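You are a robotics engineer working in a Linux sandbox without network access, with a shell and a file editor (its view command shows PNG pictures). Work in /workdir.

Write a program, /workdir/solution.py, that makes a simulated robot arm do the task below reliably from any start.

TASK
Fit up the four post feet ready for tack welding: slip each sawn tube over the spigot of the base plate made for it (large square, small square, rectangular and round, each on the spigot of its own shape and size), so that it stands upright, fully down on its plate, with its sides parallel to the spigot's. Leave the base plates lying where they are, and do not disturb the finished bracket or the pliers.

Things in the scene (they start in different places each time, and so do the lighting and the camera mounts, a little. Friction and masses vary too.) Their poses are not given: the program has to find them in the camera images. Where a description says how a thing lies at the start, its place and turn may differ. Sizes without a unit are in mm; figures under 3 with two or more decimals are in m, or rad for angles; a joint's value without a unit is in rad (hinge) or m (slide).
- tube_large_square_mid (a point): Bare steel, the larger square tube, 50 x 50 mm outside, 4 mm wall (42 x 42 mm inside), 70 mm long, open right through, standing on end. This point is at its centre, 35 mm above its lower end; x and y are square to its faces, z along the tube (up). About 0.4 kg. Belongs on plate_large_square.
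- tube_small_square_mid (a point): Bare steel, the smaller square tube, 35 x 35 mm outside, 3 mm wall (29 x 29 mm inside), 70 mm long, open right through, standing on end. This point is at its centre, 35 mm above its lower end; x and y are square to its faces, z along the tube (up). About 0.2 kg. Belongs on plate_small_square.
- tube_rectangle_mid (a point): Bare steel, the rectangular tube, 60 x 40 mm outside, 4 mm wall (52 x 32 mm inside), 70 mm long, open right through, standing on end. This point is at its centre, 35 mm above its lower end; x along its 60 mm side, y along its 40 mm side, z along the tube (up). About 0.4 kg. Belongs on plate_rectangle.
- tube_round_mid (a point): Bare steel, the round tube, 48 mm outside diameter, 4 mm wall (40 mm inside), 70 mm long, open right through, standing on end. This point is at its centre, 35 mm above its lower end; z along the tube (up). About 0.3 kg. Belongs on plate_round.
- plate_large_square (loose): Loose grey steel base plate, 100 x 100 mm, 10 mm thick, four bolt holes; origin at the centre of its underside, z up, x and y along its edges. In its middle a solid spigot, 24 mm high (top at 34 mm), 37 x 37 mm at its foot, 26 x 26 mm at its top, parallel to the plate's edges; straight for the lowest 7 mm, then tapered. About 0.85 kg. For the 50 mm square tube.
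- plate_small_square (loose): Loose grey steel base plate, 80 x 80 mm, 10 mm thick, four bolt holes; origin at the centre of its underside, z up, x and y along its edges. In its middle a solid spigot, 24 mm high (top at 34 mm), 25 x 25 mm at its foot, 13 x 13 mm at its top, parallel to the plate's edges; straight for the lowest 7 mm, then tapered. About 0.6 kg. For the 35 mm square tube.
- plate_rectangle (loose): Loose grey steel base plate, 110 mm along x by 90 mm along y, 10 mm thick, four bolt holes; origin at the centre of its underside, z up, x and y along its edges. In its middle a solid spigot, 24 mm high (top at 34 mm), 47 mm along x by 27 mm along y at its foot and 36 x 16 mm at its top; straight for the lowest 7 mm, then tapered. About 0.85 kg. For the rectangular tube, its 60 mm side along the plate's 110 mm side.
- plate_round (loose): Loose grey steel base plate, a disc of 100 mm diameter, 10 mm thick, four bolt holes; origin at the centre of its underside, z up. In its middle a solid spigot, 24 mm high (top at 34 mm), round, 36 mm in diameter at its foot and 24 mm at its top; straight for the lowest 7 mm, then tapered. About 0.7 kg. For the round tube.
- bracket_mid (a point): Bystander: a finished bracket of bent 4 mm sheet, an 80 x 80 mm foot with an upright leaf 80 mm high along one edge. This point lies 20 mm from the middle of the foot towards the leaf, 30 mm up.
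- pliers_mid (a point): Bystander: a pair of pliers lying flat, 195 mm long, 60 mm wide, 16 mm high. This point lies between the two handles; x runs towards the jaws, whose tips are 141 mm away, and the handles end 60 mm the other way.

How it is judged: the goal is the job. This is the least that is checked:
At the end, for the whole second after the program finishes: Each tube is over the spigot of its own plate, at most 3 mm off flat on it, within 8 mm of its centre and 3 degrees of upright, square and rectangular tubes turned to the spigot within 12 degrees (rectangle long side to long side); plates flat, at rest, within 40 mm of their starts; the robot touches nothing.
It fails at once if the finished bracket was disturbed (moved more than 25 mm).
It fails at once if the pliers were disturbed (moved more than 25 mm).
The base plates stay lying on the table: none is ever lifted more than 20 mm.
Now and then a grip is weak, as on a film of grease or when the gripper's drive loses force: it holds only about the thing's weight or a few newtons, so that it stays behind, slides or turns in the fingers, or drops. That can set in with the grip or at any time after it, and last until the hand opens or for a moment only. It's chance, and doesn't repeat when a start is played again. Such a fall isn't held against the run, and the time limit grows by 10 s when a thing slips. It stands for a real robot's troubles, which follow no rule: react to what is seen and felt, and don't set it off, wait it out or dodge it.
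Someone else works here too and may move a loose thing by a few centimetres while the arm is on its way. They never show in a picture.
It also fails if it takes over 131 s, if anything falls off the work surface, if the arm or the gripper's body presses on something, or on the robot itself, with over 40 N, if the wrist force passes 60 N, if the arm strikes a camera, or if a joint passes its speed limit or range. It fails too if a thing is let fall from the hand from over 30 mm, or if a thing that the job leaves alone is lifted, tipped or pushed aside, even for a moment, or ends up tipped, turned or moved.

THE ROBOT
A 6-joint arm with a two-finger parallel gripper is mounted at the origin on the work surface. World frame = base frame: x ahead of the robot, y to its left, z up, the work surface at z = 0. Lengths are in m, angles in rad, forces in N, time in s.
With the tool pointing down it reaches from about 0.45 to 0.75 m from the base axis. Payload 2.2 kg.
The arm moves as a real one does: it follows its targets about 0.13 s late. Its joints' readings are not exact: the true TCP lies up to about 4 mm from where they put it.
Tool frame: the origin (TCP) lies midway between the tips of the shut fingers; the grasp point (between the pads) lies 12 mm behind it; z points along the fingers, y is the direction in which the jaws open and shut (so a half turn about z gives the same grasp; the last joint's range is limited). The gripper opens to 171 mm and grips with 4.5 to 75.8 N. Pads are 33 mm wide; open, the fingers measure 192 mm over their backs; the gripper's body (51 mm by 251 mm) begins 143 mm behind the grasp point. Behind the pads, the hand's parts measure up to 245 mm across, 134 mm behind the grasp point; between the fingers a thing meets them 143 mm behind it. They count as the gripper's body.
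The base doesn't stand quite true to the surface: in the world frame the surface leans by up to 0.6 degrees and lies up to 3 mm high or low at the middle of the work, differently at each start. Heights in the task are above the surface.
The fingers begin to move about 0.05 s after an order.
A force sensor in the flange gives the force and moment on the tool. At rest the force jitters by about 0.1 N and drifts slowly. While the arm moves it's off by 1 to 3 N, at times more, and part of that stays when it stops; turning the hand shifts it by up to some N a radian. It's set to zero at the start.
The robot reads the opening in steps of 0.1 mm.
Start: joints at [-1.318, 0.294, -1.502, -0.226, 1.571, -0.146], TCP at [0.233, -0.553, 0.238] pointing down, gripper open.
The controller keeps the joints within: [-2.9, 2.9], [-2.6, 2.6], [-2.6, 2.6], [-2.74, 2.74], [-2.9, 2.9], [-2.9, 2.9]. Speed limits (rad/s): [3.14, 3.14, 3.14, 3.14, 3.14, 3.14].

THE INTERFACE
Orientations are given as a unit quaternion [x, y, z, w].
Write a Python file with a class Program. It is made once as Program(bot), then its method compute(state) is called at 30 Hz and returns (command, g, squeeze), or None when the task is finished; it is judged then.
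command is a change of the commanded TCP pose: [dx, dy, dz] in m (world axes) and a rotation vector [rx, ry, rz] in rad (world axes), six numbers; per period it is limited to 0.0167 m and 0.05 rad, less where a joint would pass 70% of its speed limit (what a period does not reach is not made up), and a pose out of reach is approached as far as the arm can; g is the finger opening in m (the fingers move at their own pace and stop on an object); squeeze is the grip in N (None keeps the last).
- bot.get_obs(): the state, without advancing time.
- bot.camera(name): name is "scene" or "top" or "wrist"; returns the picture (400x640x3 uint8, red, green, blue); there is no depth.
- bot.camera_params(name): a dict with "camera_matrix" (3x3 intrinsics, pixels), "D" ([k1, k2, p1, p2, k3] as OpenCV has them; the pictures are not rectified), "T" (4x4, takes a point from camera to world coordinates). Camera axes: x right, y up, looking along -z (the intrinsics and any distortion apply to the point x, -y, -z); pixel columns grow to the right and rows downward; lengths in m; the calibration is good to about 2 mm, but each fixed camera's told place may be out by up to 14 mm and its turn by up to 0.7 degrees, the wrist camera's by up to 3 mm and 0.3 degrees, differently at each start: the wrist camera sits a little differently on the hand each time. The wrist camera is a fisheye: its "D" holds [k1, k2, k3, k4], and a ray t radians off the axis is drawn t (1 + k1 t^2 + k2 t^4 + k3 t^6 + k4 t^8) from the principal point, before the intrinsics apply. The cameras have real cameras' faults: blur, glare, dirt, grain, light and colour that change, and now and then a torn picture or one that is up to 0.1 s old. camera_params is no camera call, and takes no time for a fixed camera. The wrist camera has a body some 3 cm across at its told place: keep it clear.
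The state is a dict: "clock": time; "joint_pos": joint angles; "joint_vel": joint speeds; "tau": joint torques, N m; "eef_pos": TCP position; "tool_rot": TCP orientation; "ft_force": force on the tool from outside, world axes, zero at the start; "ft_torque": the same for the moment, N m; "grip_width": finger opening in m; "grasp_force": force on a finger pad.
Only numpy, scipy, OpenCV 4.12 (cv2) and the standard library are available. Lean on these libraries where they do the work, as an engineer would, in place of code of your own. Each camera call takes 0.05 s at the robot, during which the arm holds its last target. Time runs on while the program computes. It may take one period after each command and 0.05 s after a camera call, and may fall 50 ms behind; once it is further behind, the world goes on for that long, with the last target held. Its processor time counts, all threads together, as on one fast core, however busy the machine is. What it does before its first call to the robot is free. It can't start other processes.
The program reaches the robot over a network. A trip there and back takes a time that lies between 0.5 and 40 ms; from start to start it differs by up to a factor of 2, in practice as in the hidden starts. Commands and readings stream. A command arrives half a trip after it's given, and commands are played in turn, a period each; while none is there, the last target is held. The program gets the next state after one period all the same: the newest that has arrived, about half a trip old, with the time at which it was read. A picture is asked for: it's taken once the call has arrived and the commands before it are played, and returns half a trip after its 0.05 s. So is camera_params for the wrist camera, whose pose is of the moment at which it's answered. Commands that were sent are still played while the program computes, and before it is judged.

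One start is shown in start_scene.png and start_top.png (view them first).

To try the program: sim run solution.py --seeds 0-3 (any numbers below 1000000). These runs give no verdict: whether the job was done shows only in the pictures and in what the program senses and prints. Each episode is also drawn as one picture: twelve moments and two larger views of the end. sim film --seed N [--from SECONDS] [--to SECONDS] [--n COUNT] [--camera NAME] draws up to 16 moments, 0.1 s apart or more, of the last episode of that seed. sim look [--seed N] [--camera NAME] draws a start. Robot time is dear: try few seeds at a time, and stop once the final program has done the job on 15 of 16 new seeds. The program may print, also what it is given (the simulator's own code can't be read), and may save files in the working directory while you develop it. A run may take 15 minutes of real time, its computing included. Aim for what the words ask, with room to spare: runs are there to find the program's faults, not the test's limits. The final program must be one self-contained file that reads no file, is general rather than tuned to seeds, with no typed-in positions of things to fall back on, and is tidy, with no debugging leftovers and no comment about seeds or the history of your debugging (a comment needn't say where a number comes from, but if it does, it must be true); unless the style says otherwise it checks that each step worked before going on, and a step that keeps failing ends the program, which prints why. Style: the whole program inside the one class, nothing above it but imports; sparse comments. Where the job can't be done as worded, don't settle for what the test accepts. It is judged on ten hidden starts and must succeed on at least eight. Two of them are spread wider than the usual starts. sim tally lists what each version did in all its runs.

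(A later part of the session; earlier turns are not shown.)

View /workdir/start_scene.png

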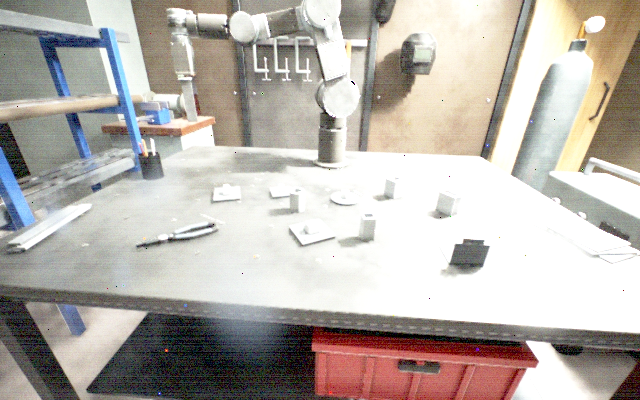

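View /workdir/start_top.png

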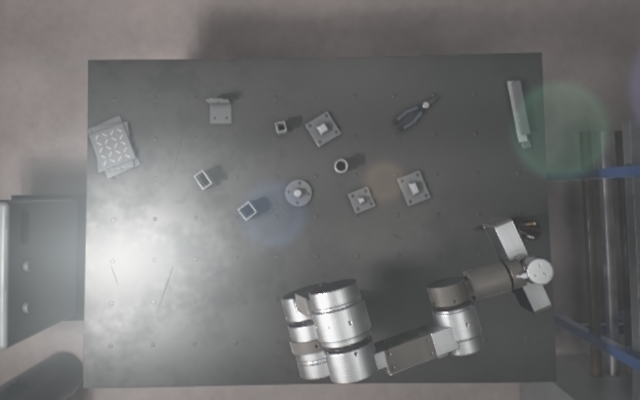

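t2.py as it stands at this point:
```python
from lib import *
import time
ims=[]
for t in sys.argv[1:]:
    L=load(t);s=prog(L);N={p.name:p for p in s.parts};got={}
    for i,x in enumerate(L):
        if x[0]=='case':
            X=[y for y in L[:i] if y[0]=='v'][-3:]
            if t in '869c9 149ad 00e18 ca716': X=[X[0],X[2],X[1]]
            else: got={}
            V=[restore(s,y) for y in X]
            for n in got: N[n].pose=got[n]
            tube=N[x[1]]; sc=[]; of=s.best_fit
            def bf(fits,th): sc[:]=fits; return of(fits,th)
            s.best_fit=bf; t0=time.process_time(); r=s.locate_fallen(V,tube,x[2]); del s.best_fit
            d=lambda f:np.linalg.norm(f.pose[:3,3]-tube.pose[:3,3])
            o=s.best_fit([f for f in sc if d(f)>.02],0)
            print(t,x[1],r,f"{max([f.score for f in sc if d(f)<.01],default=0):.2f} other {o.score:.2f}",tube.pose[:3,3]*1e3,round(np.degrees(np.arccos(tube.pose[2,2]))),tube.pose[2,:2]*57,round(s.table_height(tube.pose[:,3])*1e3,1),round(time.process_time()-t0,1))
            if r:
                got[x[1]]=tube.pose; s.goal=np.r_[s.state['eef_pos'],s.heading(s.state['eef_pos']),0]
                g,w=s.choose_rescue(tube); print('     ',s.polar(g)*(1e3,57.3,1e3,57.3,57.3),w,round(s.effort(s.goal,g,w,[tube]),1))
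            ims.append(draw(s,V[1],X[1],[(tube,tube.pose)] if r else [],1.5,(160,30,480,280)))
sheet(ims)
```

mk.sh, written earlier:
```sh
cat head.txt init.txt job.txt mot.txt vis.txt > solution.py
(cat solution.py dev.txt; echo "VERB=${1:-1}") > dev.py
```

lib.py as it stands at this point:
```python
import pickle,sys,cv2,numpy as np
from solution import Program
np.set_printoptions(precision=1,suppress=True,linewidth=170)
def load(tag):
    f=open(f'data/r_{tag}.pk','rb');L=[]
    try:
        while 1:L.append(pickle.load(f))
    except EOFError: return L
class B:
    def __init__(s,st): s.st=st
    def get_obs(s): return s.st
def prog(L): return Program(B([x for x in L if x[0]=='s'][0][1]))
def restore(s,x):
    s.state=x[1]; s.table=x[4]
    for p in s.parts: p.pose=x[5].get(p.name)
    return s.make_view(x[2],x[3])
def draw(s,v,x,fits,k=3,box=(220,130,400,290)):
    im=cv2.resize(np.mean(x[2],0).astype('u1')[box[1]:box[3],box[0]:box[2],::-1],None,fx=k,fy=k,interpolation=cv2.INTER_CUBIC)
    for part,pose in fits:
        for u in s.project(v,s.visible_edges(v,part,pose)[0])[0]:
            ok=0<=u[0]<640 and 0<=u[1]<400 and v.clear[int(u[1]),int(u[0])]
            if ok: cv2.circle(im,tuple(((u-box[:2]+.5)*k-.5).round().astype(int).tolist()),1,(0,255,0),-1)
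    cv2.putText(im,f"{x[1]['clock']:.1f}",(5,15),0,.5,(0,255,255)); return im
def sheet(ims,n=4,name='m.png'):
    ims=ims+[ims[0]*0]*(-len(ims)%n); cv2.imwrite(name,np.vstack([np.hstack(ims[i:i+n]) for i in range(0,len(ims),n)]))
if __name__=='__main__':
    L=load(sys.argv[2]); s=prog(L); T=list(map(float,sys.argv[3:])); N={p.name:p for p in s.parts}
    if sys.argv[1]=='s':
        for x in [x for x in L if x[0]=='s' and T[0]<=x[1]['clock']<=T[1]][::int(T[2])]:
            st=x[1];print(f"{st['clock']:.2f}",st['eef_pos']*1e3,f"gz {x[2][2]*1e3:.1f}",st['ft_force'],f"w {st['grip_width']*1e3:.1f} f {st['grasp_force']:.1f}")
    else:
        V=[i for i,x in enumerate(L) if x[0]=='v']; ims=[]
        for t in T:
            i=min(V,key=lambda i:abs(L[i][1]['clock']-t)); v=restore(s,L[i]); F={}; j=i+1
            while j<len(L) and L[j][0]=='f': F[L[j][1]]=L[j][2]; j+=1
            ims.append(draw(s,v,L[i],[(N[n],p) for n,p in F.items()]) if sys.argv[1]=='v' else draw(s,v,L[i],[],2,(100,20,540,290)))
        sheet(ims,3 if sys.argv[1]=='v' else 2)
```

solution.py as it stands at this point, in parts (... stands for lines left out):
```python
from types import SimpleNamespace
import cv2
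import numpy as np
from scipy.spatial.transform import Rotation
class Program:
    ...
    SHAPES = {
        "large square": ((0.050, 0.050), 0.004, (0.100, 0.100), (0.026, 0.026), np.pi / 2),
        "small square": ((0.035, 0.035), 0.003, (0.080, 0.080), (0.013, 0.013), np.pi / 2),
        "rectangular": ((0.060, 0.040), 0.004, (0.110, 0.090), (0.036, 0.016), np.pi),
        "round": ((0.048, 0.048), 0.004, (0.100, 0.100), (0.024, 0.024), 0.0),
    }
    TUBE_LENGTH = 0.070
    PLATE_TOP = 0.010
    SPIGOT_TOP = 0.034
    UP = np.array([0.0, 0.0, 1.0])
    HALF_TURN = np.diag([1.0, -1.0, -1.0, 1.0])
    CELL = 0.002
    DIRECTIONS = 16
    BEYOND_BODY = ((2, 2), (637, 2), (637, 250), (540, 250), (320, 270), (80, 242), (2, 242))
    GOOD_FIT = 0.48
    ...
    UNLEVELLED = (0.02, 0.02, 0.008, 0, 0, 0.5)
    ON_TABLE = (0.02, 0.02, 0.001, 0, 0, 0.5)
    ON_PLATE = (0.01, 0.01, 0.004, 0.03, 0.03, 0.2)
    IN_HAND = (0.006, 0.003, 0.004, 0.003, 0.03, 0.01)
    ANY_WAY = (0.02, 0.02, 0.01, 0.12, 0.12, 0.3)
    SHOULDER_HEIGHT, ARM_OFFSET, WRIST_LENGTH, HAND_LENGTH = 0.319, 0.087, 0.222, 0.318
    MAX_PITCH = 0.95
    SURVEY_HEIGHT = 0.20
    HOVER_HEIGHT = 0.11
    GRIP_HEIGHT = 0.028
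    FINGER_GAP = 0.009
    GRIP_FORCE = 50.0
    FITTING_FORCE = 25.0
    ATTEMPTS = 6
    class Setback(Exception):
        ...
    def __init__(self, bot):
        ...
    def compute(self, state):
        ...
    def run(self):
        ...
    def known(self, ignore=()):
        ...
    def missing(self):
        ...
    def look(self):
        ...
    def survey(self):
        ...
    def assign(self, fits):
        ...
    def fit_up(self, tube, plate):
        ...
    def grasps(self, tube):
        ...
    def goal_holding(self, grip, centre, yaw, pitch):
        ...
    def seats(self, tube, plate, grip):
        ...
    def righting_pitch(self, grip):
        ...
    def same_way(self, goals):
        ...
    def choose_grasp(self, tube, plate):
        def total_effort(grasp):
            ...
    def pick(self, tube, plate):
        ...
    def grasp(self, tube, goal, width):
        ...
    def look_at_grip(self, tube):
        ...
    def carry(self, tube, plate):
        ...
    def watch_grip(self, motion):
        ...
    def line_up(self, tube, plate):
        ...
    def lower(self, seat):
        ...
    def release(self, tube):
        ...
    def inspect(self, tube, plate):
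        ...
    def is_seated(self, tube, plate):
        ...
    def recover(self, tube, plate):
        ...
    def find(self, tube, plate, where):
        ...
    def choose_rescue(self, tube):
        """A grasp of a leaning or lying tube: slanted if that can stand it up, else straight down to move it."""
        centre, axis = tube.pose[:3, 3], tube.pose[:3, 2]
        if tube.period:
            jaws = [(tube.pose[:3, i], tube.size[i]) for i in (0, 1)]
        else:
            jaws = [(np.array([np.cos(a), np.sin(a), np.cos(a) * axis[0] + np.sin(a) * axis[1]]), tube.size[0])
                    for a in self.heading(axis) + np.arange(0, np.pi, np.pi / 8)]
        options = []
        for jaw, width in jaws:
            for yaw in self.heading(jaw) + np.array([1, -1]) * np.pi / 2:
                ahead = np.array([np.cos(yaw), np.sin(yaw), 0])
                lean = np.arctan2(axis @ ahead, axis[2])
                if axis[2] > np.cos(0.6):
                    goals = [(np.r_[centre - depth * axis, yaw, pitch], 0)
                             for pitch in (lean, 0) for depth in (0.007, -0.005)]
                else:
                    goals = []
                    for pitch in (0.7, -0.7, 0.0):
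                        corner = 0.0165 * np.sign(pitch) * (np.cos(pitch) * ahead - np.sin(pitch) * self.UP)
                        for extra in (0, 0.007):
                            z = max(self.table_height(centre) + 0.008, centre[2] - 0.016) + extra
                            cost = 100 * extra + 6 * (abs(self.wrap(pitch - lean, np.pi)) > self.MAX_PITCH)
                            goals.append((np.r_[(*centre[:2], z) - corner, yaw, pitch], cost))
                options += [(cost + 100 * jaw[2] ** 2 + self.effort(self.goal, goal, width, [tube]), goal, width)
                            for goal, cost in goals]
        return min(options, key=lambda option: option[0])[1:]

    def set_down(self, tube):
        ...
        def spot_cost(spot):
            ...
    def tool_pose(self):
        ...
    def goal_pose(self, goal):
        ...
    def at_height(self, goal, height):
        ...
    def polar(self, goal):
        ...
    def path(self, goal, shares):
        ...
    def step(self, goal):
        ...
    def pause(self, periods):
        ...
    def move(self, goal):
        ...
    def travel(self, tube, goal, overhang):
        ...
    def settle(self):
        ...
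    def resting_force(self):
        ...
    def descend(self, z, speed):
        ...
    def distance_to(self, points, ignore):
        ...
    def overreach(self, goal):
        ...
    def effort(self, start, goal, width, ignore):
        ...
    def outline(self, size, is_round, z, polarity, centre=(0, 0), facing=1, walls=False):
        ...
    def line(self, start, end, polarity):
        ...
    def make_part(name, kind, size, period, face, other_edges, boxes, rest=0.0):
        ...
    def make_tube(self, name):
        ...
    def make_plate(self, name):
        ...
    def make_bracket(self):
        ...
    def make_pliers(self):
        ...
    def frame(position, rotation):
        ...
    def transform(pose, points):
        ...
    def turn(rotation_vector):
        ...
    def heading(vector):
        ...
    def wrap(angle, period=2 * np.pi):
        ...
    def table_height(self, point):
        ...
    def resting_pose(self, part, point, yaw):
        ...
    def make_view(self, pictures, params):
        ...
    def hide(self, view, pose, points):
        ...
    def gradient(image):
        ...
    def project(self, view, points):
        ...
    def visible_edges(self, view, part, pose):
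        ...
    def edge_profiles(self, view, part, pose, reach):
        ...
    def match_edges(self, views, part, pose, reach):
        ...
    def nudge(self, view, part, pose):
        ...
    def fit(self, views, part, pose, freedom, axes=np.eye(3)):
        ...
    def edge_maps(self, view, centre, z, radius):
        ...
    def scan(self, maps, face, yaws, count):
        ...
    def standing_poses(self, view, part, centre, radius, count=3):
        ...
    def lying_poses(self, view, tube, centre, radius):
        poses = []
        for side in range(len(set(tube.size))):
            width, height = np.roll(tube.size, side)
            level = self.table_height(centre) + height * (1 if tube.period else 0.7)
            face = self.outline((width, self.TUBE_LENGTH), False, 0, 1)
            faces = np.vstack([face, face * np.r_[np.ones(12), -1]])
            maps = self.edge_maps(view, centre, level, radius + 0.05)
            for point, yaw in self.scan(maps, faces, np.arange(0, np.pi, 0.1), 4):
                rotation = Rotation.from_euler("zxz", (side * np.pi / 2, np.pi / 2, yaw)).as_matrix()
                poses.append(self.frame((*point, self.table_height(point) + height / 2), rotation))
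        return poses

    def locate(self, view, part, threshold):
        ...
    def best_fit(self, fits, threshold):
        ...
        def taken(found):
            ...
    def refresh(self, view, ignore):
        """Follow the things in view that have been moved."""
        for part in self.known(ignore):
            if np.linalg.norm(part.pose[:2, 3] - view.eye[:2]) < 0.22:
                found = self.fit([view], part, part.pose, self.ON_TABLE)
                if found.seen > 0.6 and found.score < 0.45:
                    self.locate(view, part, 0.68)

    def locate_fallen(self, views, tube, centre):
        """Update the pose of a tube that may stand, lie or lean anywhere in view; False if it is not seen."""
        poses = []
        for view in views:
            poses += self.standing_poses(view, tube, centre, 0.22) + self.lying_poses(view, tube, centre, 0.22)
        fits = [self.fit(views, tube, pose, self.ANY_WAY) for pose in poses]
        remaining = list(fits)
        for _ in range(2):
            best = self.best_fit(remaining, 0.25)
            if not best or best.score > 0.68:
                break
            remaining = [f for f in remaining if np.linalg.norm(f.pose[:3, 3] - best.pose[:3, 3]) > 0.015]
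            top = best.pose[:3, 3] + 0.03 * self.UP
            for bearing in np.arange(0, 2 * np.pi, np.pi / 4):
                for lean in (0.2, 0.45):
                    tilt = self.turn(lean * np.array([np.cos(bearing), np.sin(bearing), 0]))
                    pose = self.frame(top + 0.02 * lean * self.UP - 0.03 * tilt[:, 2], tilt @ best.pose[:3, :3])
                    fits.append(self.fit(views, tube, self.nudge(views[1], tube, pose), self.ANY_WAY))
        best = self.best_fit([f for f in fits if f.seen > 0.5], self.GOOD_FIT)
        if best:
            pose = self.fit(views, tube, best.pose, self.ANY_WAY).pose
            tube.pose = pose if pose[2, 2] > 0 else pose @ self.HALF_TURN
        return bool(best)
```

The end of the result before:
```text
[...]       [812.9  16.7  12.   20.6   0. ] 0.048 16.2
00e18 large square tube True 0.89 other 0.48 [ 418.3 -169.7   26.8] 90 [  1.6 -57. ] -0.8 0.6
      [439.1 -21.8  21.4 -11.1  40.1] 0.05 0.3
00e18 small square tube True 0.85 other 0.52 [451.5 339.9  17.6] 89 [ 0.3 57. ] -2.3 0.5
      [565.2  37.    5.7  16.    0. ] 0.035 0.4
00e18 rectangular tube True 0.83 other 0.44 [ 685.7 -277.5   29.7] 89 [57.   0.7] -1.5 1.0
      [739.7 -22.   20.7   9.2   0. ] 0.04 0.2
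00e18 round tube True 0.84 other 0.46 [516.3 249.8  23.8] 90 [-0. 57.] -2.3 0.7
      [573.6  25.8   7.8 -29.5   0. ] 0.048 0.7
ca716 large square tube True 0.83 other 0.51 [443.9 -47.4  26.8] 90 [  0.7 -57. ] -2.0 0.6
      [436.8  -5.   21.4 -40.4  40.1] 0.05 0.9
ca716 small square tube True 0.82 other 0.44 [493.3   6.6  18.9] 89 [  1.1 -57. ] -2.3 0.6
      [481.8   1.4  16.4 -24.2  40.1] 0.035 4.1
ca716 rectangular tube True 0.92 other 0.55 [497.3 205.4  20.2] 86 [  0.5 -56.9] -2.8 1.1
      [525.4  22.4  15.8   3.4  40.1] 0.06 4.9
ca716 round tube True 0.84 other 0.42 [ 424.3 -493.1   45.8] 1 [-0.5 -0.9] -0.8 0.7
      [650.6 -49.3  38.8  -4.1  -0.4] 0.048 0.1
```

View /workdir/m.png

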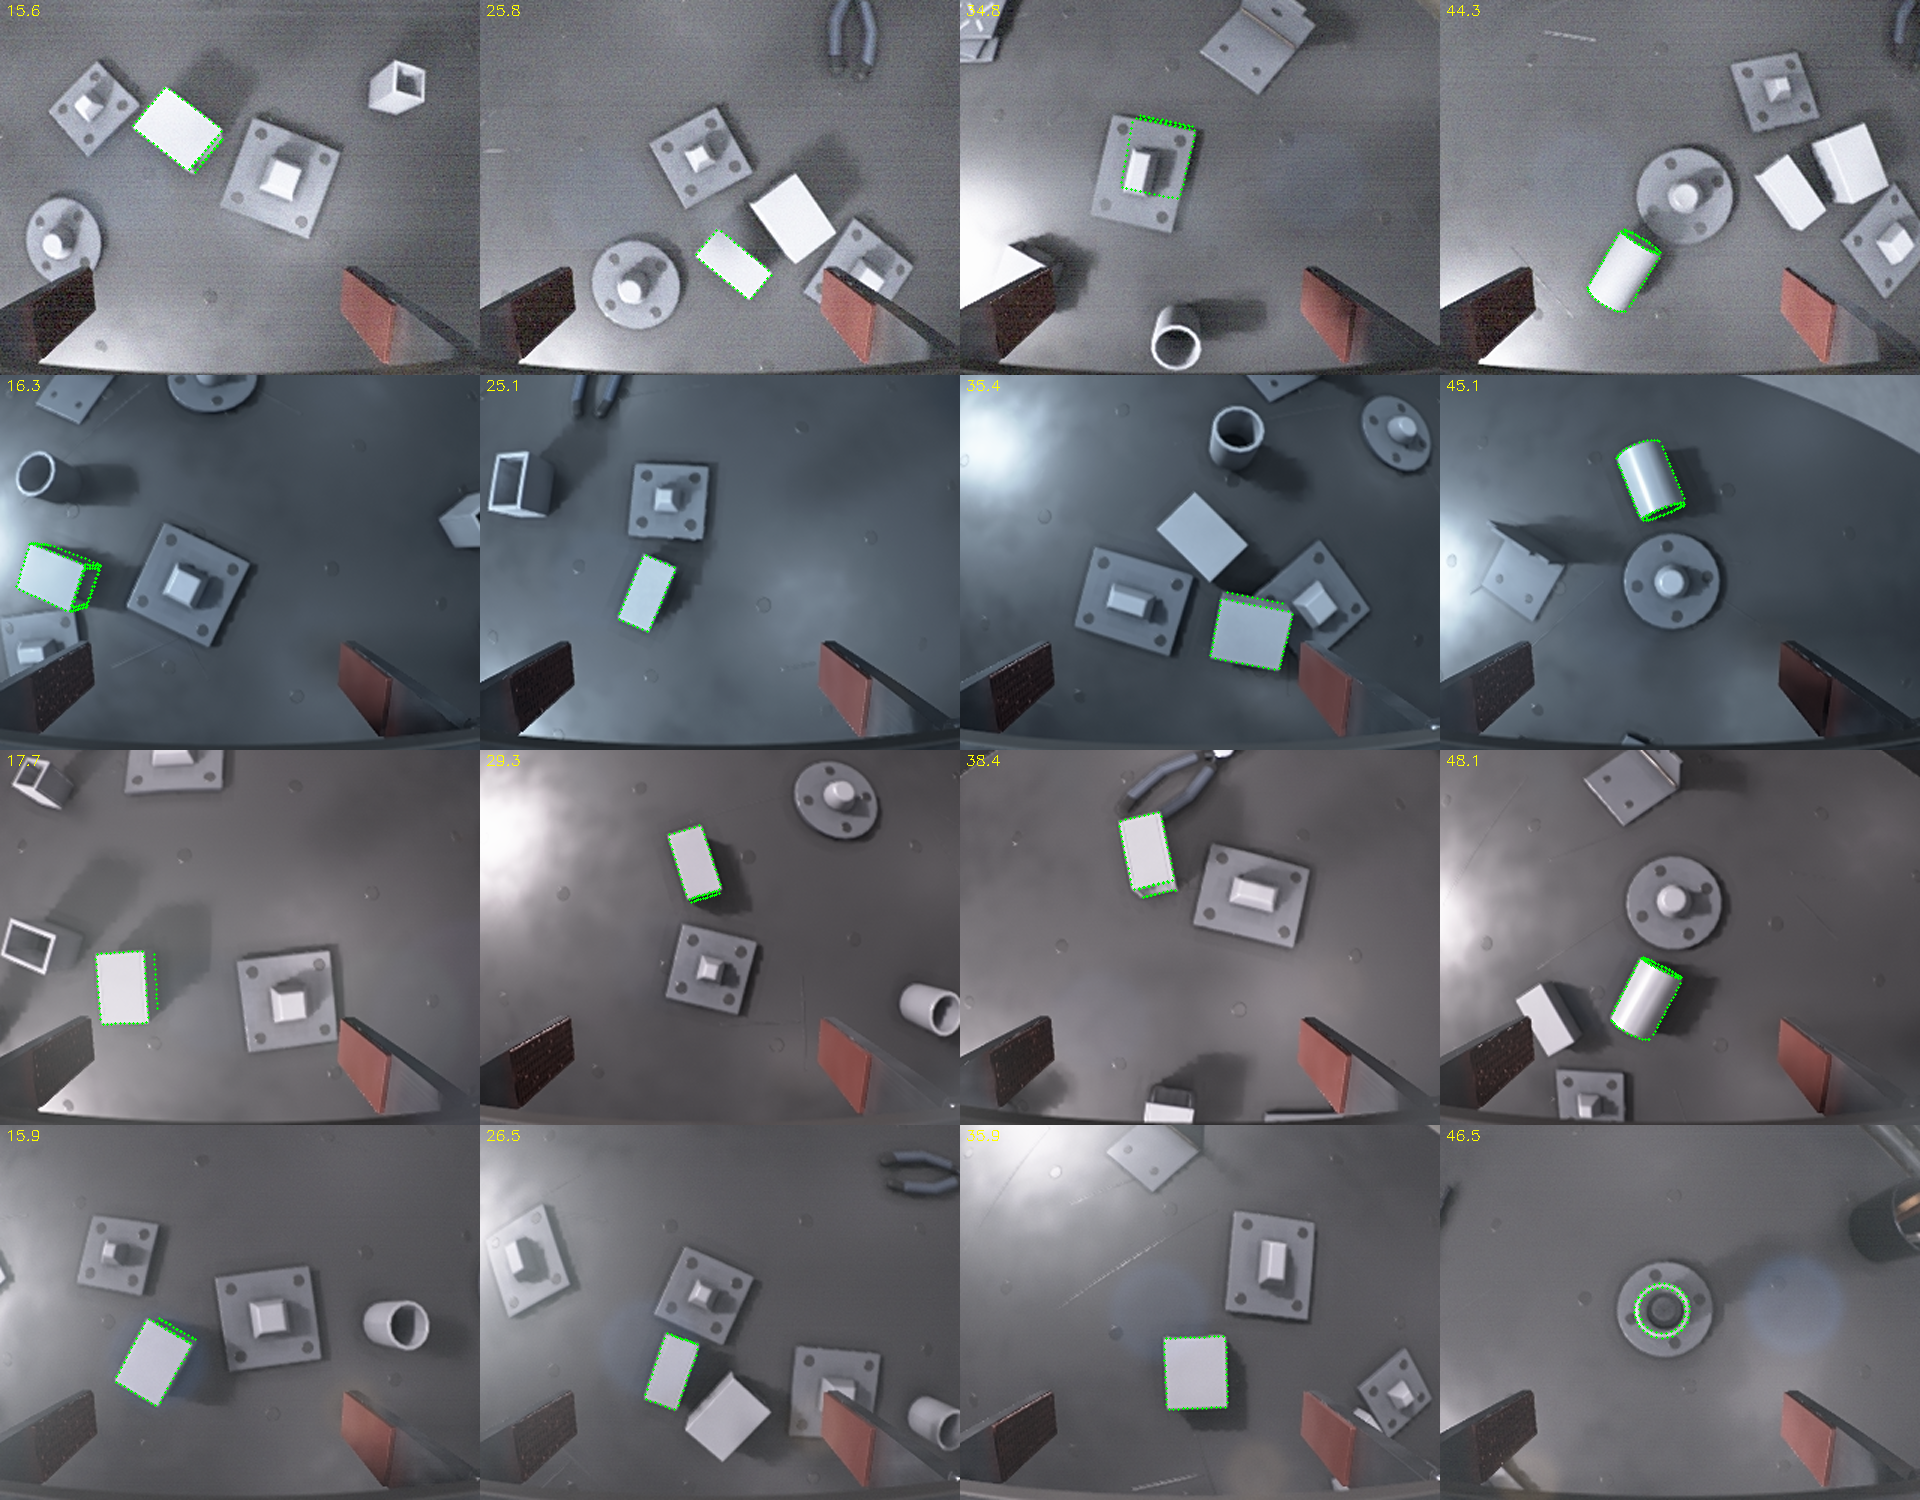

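```bash
cd /workdir; python3 - <<'E'
s=open('vis.txt').read()
s=s.replace('''        poses = []
        for view in views:
            poses += self.standing''','''        views, poses = [self.without_known_edges(view, tube) for view in views], []
        for view in views:
            poses += self.standing''')
s=s.replace('''    def locate_fallen''','''    def without_known_edges(self, view, tube):
        gradient = view.gradient.copy()
        for part in self.known([tube]):
            for pixel in self.project(view, self.visible_edges(view, part, part.pose)[0])[0]:
                cv2.circle(gradient, pixel.round().astype(int).tolist(), 2, (0, 0), -1)
        return SimpleNamespace(**{**vars(view), "gradient": gradient})

    def locate_fallen''')
s=s.replace('''        best = self.best_fit([f for f in fits if f.seen > 0.5], self.GOOD_FIT)
''','''        fits = [f for f in fits if f.seen > 0.5 and self.distance_to([f.pose[:3, 3]], [tube]) > 0.006]
        best = self.best_fit(fits, self.GOOD_FIT)
''')
open('vis.txt','w').write(s)
s=open('job.txt').read()
s=s.replace("(0.7, -0.7, 0.0)","(0.7, -0.7, 0.0, 0.3, -0.3)").replace("cost = 100 * extra + 6","cost = 100 * extra + abs(pitch) + 6")
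open('job.txt','w').write(s)
E
sh mk.sh 0; OMP_NUM_THREADS=1 python3 t2.py 869c9 149ad 00e18 ca716 | grep tube; time sim run dev.py --seeds 1-4
```

```text
869c9 large square tube True 0.76 other 0.21 [ 519.5 -198.2   30.8] 90 [  1. -57.] 1.2 1.1
869c9 small square tube True 0.83 other 0.19 [ 485.9 -132.6   24.5] 88 [  1.7 -56.9] 1.3 0.8
869c9 rectangular tube True 0.56 other 0.36 [358.5 456.3  29.1] 88 [  2.6 -56.9] 2.2 2.2
869c9 round tube True 0.75 other 0.17 [404.4  40.9  28.9] 90 [ -0. -57.] 1.7 1.0
149ad large square tube True 0.65 other 0.33 [421.8 290.4  30. ] 89 [ 1.4 57. ] 0.8 1.5
149ad small square tube True 0.80 other 0.33 [ 429.  -200.1   17.5] 88 [  2.  -56.9] -0.5 0.8
149ad rectangular tube True 0.83 other 0.27 [377.8 196.1  29.7] 86 [ 6.3 56.5] 0.7 1.5
149ad round tube True 0.79 other 0.30 [778.7 233.5  28. ] 89 [ -0.2 -57. ] -0.7 0.9
00e18 large square tube True 0.89 other 0.29 [ 418.3 -169.7   26.8] 90 [  1.6 -57. ] -0.8 0.9
00e18 small square tube True 0.85 other 0.39 [451.5 339.9  17.6] 89 [ 0.3 57. ] -2.3 0.7
00e18 rectangular tube True 0.83 other 0.30 [ 685.7 -277.5   29.7] 89 [57.   0.7] -1.5 1.5
00e18 round tube True 0.84 other 0.35 [516.3 249.8  23.8] 90 [-0. 57.] -2.3 0.9
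ca716 large square tube True 0.83 other 0.46 [443.9 -47.4  26.8] 90 [  0.7 -57. ] -2.0 0.8
ca716 small square tube True 0.82 other 0.33 [493.3   6.6  18.9] 89 [  1.1 -57. ] -2.3 0.7
ca716 rectangular tube True 0.92 other 0.52 [497.3 205.4  20.2] 86 [  0.5 -56.9] -2.8 1.4
ca716 round tube True 0.75 other 0.26 [ 424.4 -493.2   44.4] 1 [-0.6 -1.2] -0.8 0.9
seed 1: stopped at 70.02 s: the program stopped with an error, or used up its computing time (70.02 s, 1.83 s of it while the program computed)
  peaks (forces smoothed over 0.04 s; joint_speed as a share of its limit): {'wrist_N': 11.64, 'joint_speed': 0.45}
  printed:
    Traceback (most recent call last):
      File "/workdir/dev.py", line 858, in compute
        r = super().compute(st)
      File "/workdir/dev.py", line 66, in compute
        return next(self.steps, None)
      File "/workdir/dev.py", line 880, in run
        yield from super().run()
      File "/workdir/dev.py", line 84, in run
        yield from self.fit_up(tube, plate)
      File "/workdir/dev.py", line 137, in fit_up
        seat = yield from self.line_up(tube, plate)
               ^^^^^^^^^^^^^^^^^^^^^^^^^^^^^^^^^^^^
      File "/workdir/dev.py", line 243, in line_up
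        view = yield from self.look_at_grip(tube)
               ^^^^^^^^^^^^^^^^^^^^^^^^^^^^^^^^^^
      File "/workdir/dev.py", line 902, in look_at_grip
        try: return (yield from super().look_at_grip(tube))
                     ^^^^^^^^^^^^^^^^^^^^^^^^^^^^^^^^^^^^^
      File "/workdir/dev.py", line 211, in look_at_grip
        view = yield from self.look()
               ^^^^^^^^^^^^^^^^^^^^^^
      File "/workdir/dev.py", line 103, in look
        return self.make_view(pictures, self.bot.camera_params("wrist"))
               ~~~~~~~~~~~~~~^^^^^^^^^^^^^^^^^^^^^^^^^^^^^^^^^^^^^^^^^^^
      File "/workdir/dev.py", line 863, in make_view
        s.dump('v', s.state, pictures, params, s.table, {p.name: p.pose for p in s.parts})
        ~~~~~~^^^^^^^^^^^^^^^^^^^^^^^^^^^^^^^^^^^^^^^^^^^^^^^^^^^^^^^^^^^^^^^^^^^^^^^^^^^^
      File "/workdir/dev.py", line 856, in dump
        pickle.dump(x, s.f); s.f.flush()
        ~~~~~~~~~~~^^^^^^^^
    OSError: [Errno 27] File too large
    tag 6c1e0
    7.6 survey [0.87, 0.9, 0.8, 0.77, 0.82, 0.89, 0.9, 0.89, 0.62, 0.61] [-8.9 -1.4 -2.9]
    21.0 seat large square tube gap 0.7 Fway 1.0 [-0.7 -1.6 45.6] tilt 0.2 twist 0.3 plate moved 0.2
    26.4 s, rectangular tube: the grip has gone weak
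    26.4 s, rectangular tube: it slipped out of the hand
    30.4 fallen True 0.82 [ 592.2 -156.4   34. ] tilt 0
    44.9 seat rectangular tube gap 5.4 Fway 0.7 [-1.1  1.5 47. ] tilt 0.5 twist 0.5 plate moved 0.6
    57.1 seat small square tube gap 1.3 Fway 0.9 [ 2.  -0.4 46.1] tilt 0.2 twist 0.7 plate moved 0.2
seed 2: stopped at 63.37 s: the program stopped with an error, or used up its computing time (63.37 s, 2.21 s of it while the program computed)
  peaks (forces smoothed over 0.04 s; joint_speed as a share of its limit): {'wrist_N': 10.39, 'joint_speed': 0.44}; upsets: ['tube_large_square was moved 19 mm at 9.1 s']
  printed:
    Traceback (most recent call last):
      File "/workdir/dev.py", line 858, in compute
        r = super().compute(st)
      File "/workdir/dev.py", line 66, in compute
        return next(self.steps, None)
      File "/workdir/dev.py", line 880, in run
        yield from super().run()
      File "/workdir/dev.py", line 84, in run
        yield from self.fit_up(tube, plate)
      File "/workdir/dev.py", line 137, in fit_up
        seat = yield from self.line_up(tube, plate)
               ^^^^^^^^^^^^^^^^^^^^^^^^^^^^^^^^^^^^
      File "/workdir/dev.py", line 243, in line_up
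        view = yield from self.look_at_grip(tube)
               ^^^^^^^^^^^^^^^^^^^^^^^^^^^^^^^^^^
      File "/workdir/dev.py", line 902, in look_at_grip
        try: return (yield from super().look_at_grip(tube))
                     ^^^^^^^^^^^^^^^^^^^^^^^^^^^^^^^^^^^^^
      File "/workdir/dev.py", line 211, in look_at_grip
        view = yield from self.look()
               ^^^^^^^^^^^^^^^^^^^^^^
      File "/workdir/dev.py", line 103, in look
        return self.make_view(pictures, self.bot.camera_params("wrist"))
               ~~~~~~~~~~~~~~^^^^^^^^^^^^^^^^^^^^^^^^^^^^^^^^^^^^^^^^^^^
      File "/workdir/dev.py", line 863, in make_view
        s.dump('v', s.state, pictures, params, s.table, {p.name: p.pose for p in s.parts})
        ~~~~~~^^^^^^^^^^^^^^^^^^^^^^^^^^^^^^^^^^^^^^^^^^^^^^^^^^^^^^^^^^^^^^^^^^^^^^^^^^^^
      File "/workdir/dev.py", line 856, in dump
        pickle.dump(x, s.f); s.f.flush()
        ~~~~~~~~~~~^^^^^^^^
    OSError: [Errno 27] File too large
    tag b5aca
    8.0 survey [0.93, 0.9, 0.74, 0.82, 0.81, 0.87, 0.94, 0.89, 0.82, 0.65] [-4.1  1.9 -3.8]
    9.9 locate large square tube 0.71 0.77 th 0.48 moved 21 [501.5 258.7  32.3]
    20.3 seat large square tube gap 1.9 Fway 1.2 [ 2.  -0.5 47.7] tilt 0.2 twist 0.7 plate moved 0.5
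    34.1 seat rectangular tube gap -0.6 Fway 1.4 [-1.3  1.  44.3] tilt 0.3 twist -0.3 plate moved 0.5
    38.0 s, small square tube: the grip has gone weak
    The small square tube is down at table height, but the table was not felt
    40.1 set down [606.3 -23.4 106.   29.2   0.1] [ 556.  -241.3   19.9]
    43.4 fallen True 0.79 [ 557.3 -238.5   31.7] tilt 2
    55.3 seat small square tube gap 1.9 Fway 1.1 [ 1.4 -1.2 47.1] tilt 0.2 twist 0.5 plate moved 0.2
seed 3: ran (66.96 s, 1.82 s of it while the program computed)
  peaks (forces smoothed over 0.04 s; joint_speed as a share of its limit): {'wrist_N': 11.67, 'joint_speed': 0.48}; upsets: ['tube_large_square was moved 25 mm at 21.5 s']
  printed:
    tag 1bdab
    8.2 survey [0.76, 0.9, 0.72, 0.84, 0.84, 0.89, 0.84, 0.9, 0.75, 0.74] [ 1.8  0.2 -2.6]
    20.4 seat round tube gap -0.2 Fway 1.4 [ 1.8  0.1 45.5] tilt 0.2 twist 0.0 plate moved 0.2
    22.6 locate large square tube 0.85 1.00 th 0.48 moved 19 [ 641.4 -201.7   32.5]
    34.5 seat large square tube gap -1.2 Fway 1.0 [ 0.7 -1.1 44.4] tilt 0.1 twist -0.3 plate moved 0.6
    48.3 seat rectangular tube gap 1.8 Fway 1.2 [ 1.   0.8 45.9] tilt 0.9 twist -0.0 plate moved 0.4
    65.3 seat small square tube gap 0.3 Fway 0.9 [ 0.8 -0.8 45.5] tilt 0.5 twist -0.0 plate moved 0.3
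    All four tubes are seated
    {'tube': (0.75, 0.85), 'grip': (0.63, 0.79), 'gz': (-7.6, -5.31), 'gp': (-0.28, 0.43), 'plate': (0.86, 0.95), 'insp': (0.69, 0.86)}
seed 4: ran (58.46 s, 1.48 s of it while the program computed)
  peaks (forces smoothed over 0.04 s; joint_speed as a share of its limit): {'wrist_N': 9.38, 'joint_speed': 0.48}
  printed:
    tag 924da
    7.5 survey [0.7, 0.87, 0.75, 0.9, 0.76, 0.88, 0.83, 0.8, 0.79, 0.75] [-1.2 -0.4 -1.6]
    19.2 seat round tube gap 0.2 Fway 1.2 [ 2.5 -0.1 45.4] tilt 0.2 twist 0.0 plate moved 0.3
    31.1 seat small square tube gap 1.2 Fway 1.0 [ 0.3 -2.  46.7] tilt 0.6 twist -0.2 plate moved 0.3
    43.6 seat rectangular tube gap 1.3 Fway 1.4 [-1.  -1.  46.8] tilt 0.4 twist 0.2 plate moved 0.6
    56.9 seat large square tube gap -2.1 Fway 0.7 [ 1.4 -1.8 44.5] tilt 0.1 twist 0.2 plate moved 0.4
    All four tubes are seated
    {'tube': (0.71, 0.88), 'grip': (0.57, 0.8), 'gz': (-9.1, -6.04), 'gp': (-0.89, 0.23), 'plate': (0.85, 0.93), 'insp': (0.64, 0.89)}
seed 1 drawn, picture: /workdir/pics/film_17_1.png
seed 2 drawn, picture: /workdir/pics/film_17_2.png
seed 3 drawn, picture: /workdir/pics/film_17_3.png
seed 4 drawn, picture: /workdir/pics/film_17_4.png
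4 run

real	3m35.876s
user	0m0.047s
sys	0m0.020s
```

```bash
cd /workdir; sed -i 's/except EOFError/except Exception/' lib.py; python3 lib.py s 6c1e0 25.2 26.7 2; echo; python3 lib.py s b5aca 37.5 39.7 3; python3 lib.py v 6c1e0 35.5 39.8 41.2 ; python3 - <<'E'
from lib import *
L=load('6c1e0');s=prog(L)
for x in L:
    if x[0]=='v': s.state=x[1]
    if x[0]=='f' and x[5]==s.IN_HAND: print(round(s.state['clock'],1),x[1],round(x[3],2),(np.linalg.inv(s.tool_pose())@x[2])[:3,3]*1e3)
    if x[0]=='f' and x[5]==s.UNLEVELLED and 'plate' in x[1] and x[3]*x[4]**.5>.75: print(x[1],x[2][:3,3]*1e3,round(x[3],2),round(x[4],2),(x[2][:2,3]-s.state['eef_pos'][:2])*1e3)
E
sed -i "s/s.dump('v', s.state, pictures,/s.dump('v', s.state, [np.mean(pictures, 0, dtype='f4').round().astype('u1')],/" dev.txt
cat > drop.txt <<'E'
Dev=Program
class Program(Dev):
    n=0
    def carry(s,tube,plate):
        s.n+=1
        rng=np.random.default_rng(int(s.tag,16)+s.n); d=rng.uniform(.05,.16)
        for c in super().carry(tube,plate):
            yield c
            if s.n in (1,4) and np.linalg.norm(s.state['eef_pos'][:2]-plate.pose[:2,3])<d and np.linalg.norm(s.stride[:2])>.001:
                s.opening=s.held_width+.02; s.held_width=s.grip=None
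                raise s.Setback('TEST DROP')
E
echo 'cat dev.py drop.txt > drop.py' >> mk.sh; sh mk.sh 0; cp m.png m0.png; sim run drop.py --seeds 10-13
```

View /workdir/m0.png

```text
25.20 [ 595.6 -161.4   24.7] gz 38.4 [ 2.5  1.2 -2.1] w 59.9 f 29.9
25.27 [ 593.9 -160.3   25.9] gz 43.4 [ 1.6  1.7 -3.8] w 59.9 f 29.0
25.33 [ 593.6 -160.2   30.9] gz 45.3 [ 0.8  2.3 -3.8] w 59.9 f 29.0
25.40 [ 595.5 -161.3   38.6] gz 45.3 [ 0.6  1.4 -1.5] w 59.9 f 28.9
25.47 [ 597.6 -162.1   45.1] gz 45.3 [ 1.   1.1 -0.5] w 59.9 f 28.9
25.53 [ 597.9 -162.2   46.9] gz 45.3 [ 2.2  1.3 -1. ] w 59.9 f 28.9
25.60 [ 597.8 -162.1   46.9] gz 45.3 [2.7 1.5 1.5] w 59.9 f 28.9
25.67 [ 597.7 -162.    46.8] gz 45.8 [2.8 1.5 2.1] w 59.9 f 28.9
25.98 [ 596.8 -161.5   45.4] gz 49.4 [2.  2.5 2.5] w 59.9 f 28.9
26.05 [ 596.5 -161.3   45.2] gz 56.2 [3.4 2.2 3. ] w 59.9 f 28.9
26.12 [ 594.5 -160.5   44.3] gz 65.6 [3.4 2.  0.9] w 59.9 f 28.9
26.18 [ 590.8 -159.7   45. ] gz 76.9 [ 1.   1.7 -5. ] w 59.9 f 28.9
26.25 [ 590.  -159.4   51.7] gz 88.9 [ 1.2  1.3 -5.1] w 59.9 f 28.9
26.32 [ 591.7 -160.2   63.4] gz 100.7 [ 2.1  2.  -2.8] w 59.6 f 28.9
26.38 [ 593.  -160.7   76.2] gz 100.7 [ 0.8  1.7 -0.4] w 47.2 f 0.0
26.45 [ 594.3 -161.1   89.2] gz 100.7 [0.3 2.1 0.2] w 30.2 f 0.0
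26.52 [ 596.9 -162.2   99.3] gz 100.7 [2.4 1.6 3.7] w 31.6 f 0.0
26.58 [ 596.5 -162.2  100.8] gz 100.7 [1.9 1.8 1.9] w 38.9 f 0.0
26.65 [ 593.8 -161.    97.7] gz 100.7 [ 0.6  1.7 -0.8] w 47.0 f 0.0

37.51 [ 556.3 -241.4   26.3] gz 23.9 [-0.2  1.3  0.3] w 53.1 f 0.0
37.61 [ 555.6 -241.    22.3] gz 23.9 [-0.1  1.2 -0.6] w 53.1 f 0.0
37.71 [ 556.  -241.2   22.2] gz 23.9 [-0.2  1.2  0.2] w 48.7 f 0.0
37.81 [ 556.2 -241.3   22.3] gz 23.9 [ 1.1  2.4 -0.4] w 37.2 f 1.4
37.91 [ 556.2 -241.2   22.3] gz 23.9 [-0.3  1.2 -0.1] w 34.9 f 49.8
38.01 [ 556.3 -241.2   22.3] gz 25.9 [-0.3  1.1  0.4] w 34.9 f 21.1
38.11 [ 555.9 -241.1   22.6] gz 25.9 [-0.4  0.5 -1. ] w 35.0 f 6.3
38.21 [ 556.4 -241.2   24.2] gz 25.9 [-0.4  1.8 -0.3] w 35.0 f 6.2
38.31 [ 556.3 -241.2   24.4] gz 25.9 [-0.1  1.  -0.4] w 35.0 f 6.2
38.41 [ 556.2 -241.2   24.4] gz 25.9 [-0.2  0.9 -0.5] w 35.0 f 6.2
38.51 [ 555.8 -241.2   24.8] gz 25.9 [-0.1  1.  -0.8] w 35.0 f 6.2
38.61 [ 555.6 -241.1   24.9] gz 25.9 [-0.2  1.1 -0.3] w 35.0 f 6.2
38.71 [ 555.6 -240.9   24.9] gz 24.2 [-0.3  0.7  0.3] w 35.0 f 6.2
38.81 [ 555.6 -240.8   24.8] gz 21.7 [-0.1  1.1  0.5] w 35.0 f 6.2
38.91 [ 555.9 -240.8   23.3] gz 19.2 [-0.2  1.   0.9] w 35.0 f 6.2
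39.01 [ 555.4 -240.5   20. ] gz 16.7 [-0.3  1.   0.8] w 35.0 f 6.2
39.11 [ 555.1 -240.4   17. ] gz 14.2 [-0.1  0.6  0.3] w 35.0 f 6.2
39.21 [ 555.3 -240.3   14.5] gz 12.3 [-0.6  0.9  0.9] w 35.0 f 6.2
39.31 [ 555.2 -240.3   12.1] gz 12.3 [-0.2  0.5  0.7] w 35.0 f 6.2
39.41 [ 554.8 -240.1   10.5] gz 12.3 [-0.3  0.6  0.5] w 35.0 f 6.2
39.51 [ 555.1 -240.1   10.6] gz 12.3 [0.1 0.8 0. ] w 42.8 f 0.0
39.61 [ 555.2 -240.1   10.7] gz 15.5 [-0.2  1.  -0. ] w 51.5 f 0.0
large square plate [ 606.5 -285.8   -1.9] 0.87 1.0 [299.9  34.6]
large square plate [ 603.6 -285.3   -4. ] 0.9 1.0 [ 196.7 -112.4]
small square plate [415.7 144.1   0. ] 0.84 0.84 [ 10.2 -27.3]
rectangular plate [423.4 373.6   1. ] 0.87 1.0 [ 17.8 202.2]
round plate [553.8 428.6  -2.1] 0.88 1.0 [148.2 257.2]
rectangular plate [423.2 373.   -2.4] 0.89 1.0 [116.5  57.2]
round plate [555.2 428.2  -7.4] 0.89 1.0 [248.4 112.5]
13.4 large square tube 0.73 [-0.4 -2.5 -6.2]
16.0 large square tube 0.65 [ 0.1 -2.2 -7. ]
17.6 large square tube 0.6 [-0.1 -2.4 -7.1]
25.7 rectangular tube 0.48 [ 0.9  1.2 -4.8]
35.5 rectangular tube 0.7 [ 0.4 -2.2 -7.5]
39.3 rectangular tube 0.71 [ 0.1 -2.6 -7.3]
41.0 rectangular tube 0.68 [ 0.2 -2.4 -7.4]
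50.6 small square tube 0.73 [ 0.3 -2.7 -7.4]
52.9 small square tube 0.58 [-0.  -2.3 -7.5]
53.8 small square tube 0.59 [ 1.1 -2.2 -8.4]
63.3 round tube 0.62 [-0.6 -2.5 -6.2]
68.1 round tube 0.56 [-0.2 -2.2 -6. ]
seed 10: ran (109.1 s, 3.06 s of it while the program computed)
  peaks (forces smoothed over 0.04 s; joint_speed as a share of its limit): {'wrist_N': 10.29, 'joint_speed': 0.59}
  printed:
    tag 74eb8
    8.0 survey [0.8, 0.87, 0.76, 0.88, 0.76, 0.91, 0.94, 0.89, 0.81, 0.78] [-1.  -0.4 -1.8]
    12.6 s, round tube: the grip has gone weak
    The round tube is down at table height, but the table was not felt
    14.9 set down [520.2  27.5 108.3  -5.    0. ] [461.3 239.7  23.3]
    18.2 fallen True 0.88 [459.  242.7  35.5] tilt 1
    31.4 seat round tube gap -2.6 Fway 0.8 [-0.1 -1.8 43.2] tilt 0.6 twist 0.0 plate moved 0.6
    44.5 seat small square tube gap -0.8 Fway 1.0 [-0.5 -0.7 43.2] tilt 0.6 twist -0.0 plate moved 0.7
    52.7 s, rectangular tube: TEST DROP
    56.3 fallen True 0.82 [395.9 328.4  33.2] tilt 87
    56.3 rescue [501.9  39.8  27.8  -6.7  40.1] 0.04 0.1
    69.7 set down [539.5  28.  108.2 -89.4 -52.5] [476.1 259.1  36.6]
    83.2 seat rectangular tube gap 2.9 Fway 1.1 [ 1.5 -1.3 47.9] tilt 0.1 twist 0.2 plate moved 0.3
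    87.4 s, large square tube: the grip has gone weak
    The large square tube is down at table height, but the table was not felt
    89.6 set down [641.1  24.1 108.1  45.    0. ] [585.1 261.8  24.1]
    93.1 fallen True 0.82 [582.7 264.5  35.2] tilt 1
    107.5 seat large square tube gap -1.3 Fway 0.9 [-0.2 -1.9 44.6] tilt 0.6 twist -0.1 plate moved 0.3
    All four tubes are seated
    {'tube': (0.71, 0.81), 'grip': (0.61, 0.9), 'gz': (-9.48, -5.38), 'gp': (-0.98, -0.3), 'plate': (0.8, 0.94), 'insp': (0.74, 0.88)}
seed 11: ran (92.67 s, 2.75 s of it while the program computed)
  peaks (forces smoothed over 0.04 s; joint_speed as a share of its limit): {'wrist_N': 11.98, 'joint_speed': 0.57}
  printed:
    tag 0866c
    7.8 survey [0.84, 0.87, 0.7, 0.88, 0.74, 0.82, 0.8, 0.89, 0.73, 0.89] [ 4.2 -3.5 -5.3]
    12.6 s, rectangular tube: the grip has gone weak
    The rectangular tube is down at table height, but the table was not felt
    15.4 set down [477.6  43.4 102.5   7.8   0.1] [347.1 328.1  17.1]
    18.9 fallen True 0.75 [345.4 326.1  29. ] tilt 1
    33.7 seat rectangular tube gap -0.2 Fway 0.7 [ 0.4 -1.1 44.5] tilt 0.8 twist -0.3 plate moved 0.4
    45.9 seat small square tube gap 0.9 Fway 1.0 [-0.5 -1.7 45.8] tilt 0.1 twist -0.1 plate moved 0.7
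    53.2 s, large square tube: TEST DROP
    57.4 fallen True 0.64 [632.   54.7  36.7] tilt 23
    57.4 rescue [636.8   5.1  30.3  29.5 -23.3] 0.05 0.8
    67.9 set down [599.4  11.4 104.2  29.6  -0. ] [588.6 119.2  30.7]
    78.1 seat large square tube gap -0.6 Fway 1.0 [ 1.3 -1.4 45.1] tilt 0.3 twist 0.0 plate moved 0.4
    91.1 seat round tube gap -1.3 Fway 0.9 [ 1.8 -1.  43.9] tilt 0.3 twist 0.0 plate moved 0.5
    All four tubes are seated
    {'tube': (0.75, 0.86), 'grip': (0.66, 0.91), 'gz': (-7.98, -5.26), 'gp': (-0.52, 0.51), 'plate': (0.81, 0.93), 'insp': (0.71, 0.8)}
seed 12: ran (108.56 s, 2.58 s of it while the program computed)
  peaks (forces smoothed over 0.04 s; joint_speed as a share of its limit): {'wrist_N': 13.84, 'joint_speed': 0.55}
  printed:
    tag 3e18b
    8.2 survey [0.83, 0.89, 0.79, 0.9, 0.88, 0.91, 0.84, 0.88, 0.64, 0.81] [-2.1 -8.4  1.4]
    17.3 s, large square tube: TEST DROP
    20.9 fallen True 0.87 [ 614.8 -265.    30.3] tilt 89
    20.9 rescue [674.7 -22.3  25.   65.1 -40.1] 0.05 9.0
    34.1 set down [589.6 -29.3 114.   90.6  50.9] [ 518.9 -283.8   33.8]
    46.0 seat large square tube gap -0.8 Fway 1.1 [-0.3 -0.8 44.2] tilt 0.6 twist -0.7 plate moved 0.5
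    59.9 seat rectangular tube gap 2.5 Fway 2.4 [ 2.  -1.3 47.4] tilt 0.0 twist 0.2 plate moved 1.4
    67.0 s, small square tube: TEST DROP
    70.6 fallen True 0.82 [441.7 -80.8  19.3] tilt 90
    70.6 rescue [440.  -11.5  21.   45.   40.1] 0.035 1.2
    82.7 set down [540.4 -17.5 112.9  90.3 -49.6] [ 518.3 -160.4   40.9]
    94.2 seat small square tube gap 0.2 Fway 1.3 [ 1.4 -1.2 45.4] tilt 0.3 twist 0.0 plate moved 0.4
    107.0 seat round tube gap -0.1 Fway 1.4 [ 0.3 -1.2 44.4] tilt 0.1 twist -0.0 plate moved 0.2
    All four tubes are seated
    {'tube': (0.65, 0.79), 'grip': (0.58, 0.73), 'gz': (-9.07, -5.24), 'gp': (-0.51, 1.03), 'plate': (0.79, 0.89), 'insp': (0.71, 0.8)}
seed 13: ran (95.46 s, 2.53 s of it while the program computed)
  peaks (forces smoothed over 0.04 s; joint_speed as a share of its limit): {'wrist_N': 13.12, 'joint_speed': 0.43}; upsets: ['tube_large_square was moved 32 mm at 2.4 s']
  printed:
    tag a1b95
    7.8 survey [0.75, 0.93, 0.69, 0.9, 0.75, 0.79, 0.78, 0.93, 0.66, 0.73] [-4.  -0.  -1.1]
    14.7 s, round tube: TEST DROP
    18.9 fallen True 0.8 [459.4 302.   36.9] tilt 0
    30.2 seat round tube gap 1.2 Fway 0.9 [ 1.2 -2.  45.5] tilt 0.6 twist 0.0 plate moved 0.0
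    43.9 seat small square tube gap 0.0 Fway 0.9 [-1.7 -1.3 44.9] tilt 0.6 twist 0.2 plate moved 0.4
    52.2 s, rectangular tube: TEST DROP
    56.4 fallen True 0.85 [454.1 181.   28.9] tilt 88
    56.4 rescue [487.   20.3  30.5 -97.9 -40.1] 0.06 2.8
    69.2 set down [540.   19.8 109.3 -89.7  47.7] [509.1 186.3  36.4]
    82.5 seat rectangular tube gap 0.5 Fway 1.2 [-2.1 -0.5 46. ] tilt 0.6 twist 0.1 plate moved 0.2
    93.9 seat large square tube gap 3.4 Fway 1.5 [ 0.1 -2.6 46.6] tilt 0.5 twist 0.3 plate moved 0.3
    All four tubes are seated
    {'tube': (0.75, 0.87), 'grip': (0.68, 0.83), 'gz': (-9.63, -4.51), 'gp': (-0.64, -0.11), 'plate': (0.86, 0.96), 'insp': (0.78, 0.88)}
seed 10 drawn, picture: /workdir/pics/film_21_10.png
seed 11 drawn, picture: /workdir/pics/film_21_11.png
seed 12 drawn, picture: /workdir/pics/film_21_12.png
seed 13 drawn, picture: /workdir/pics/film_21_13.png
4 run
```

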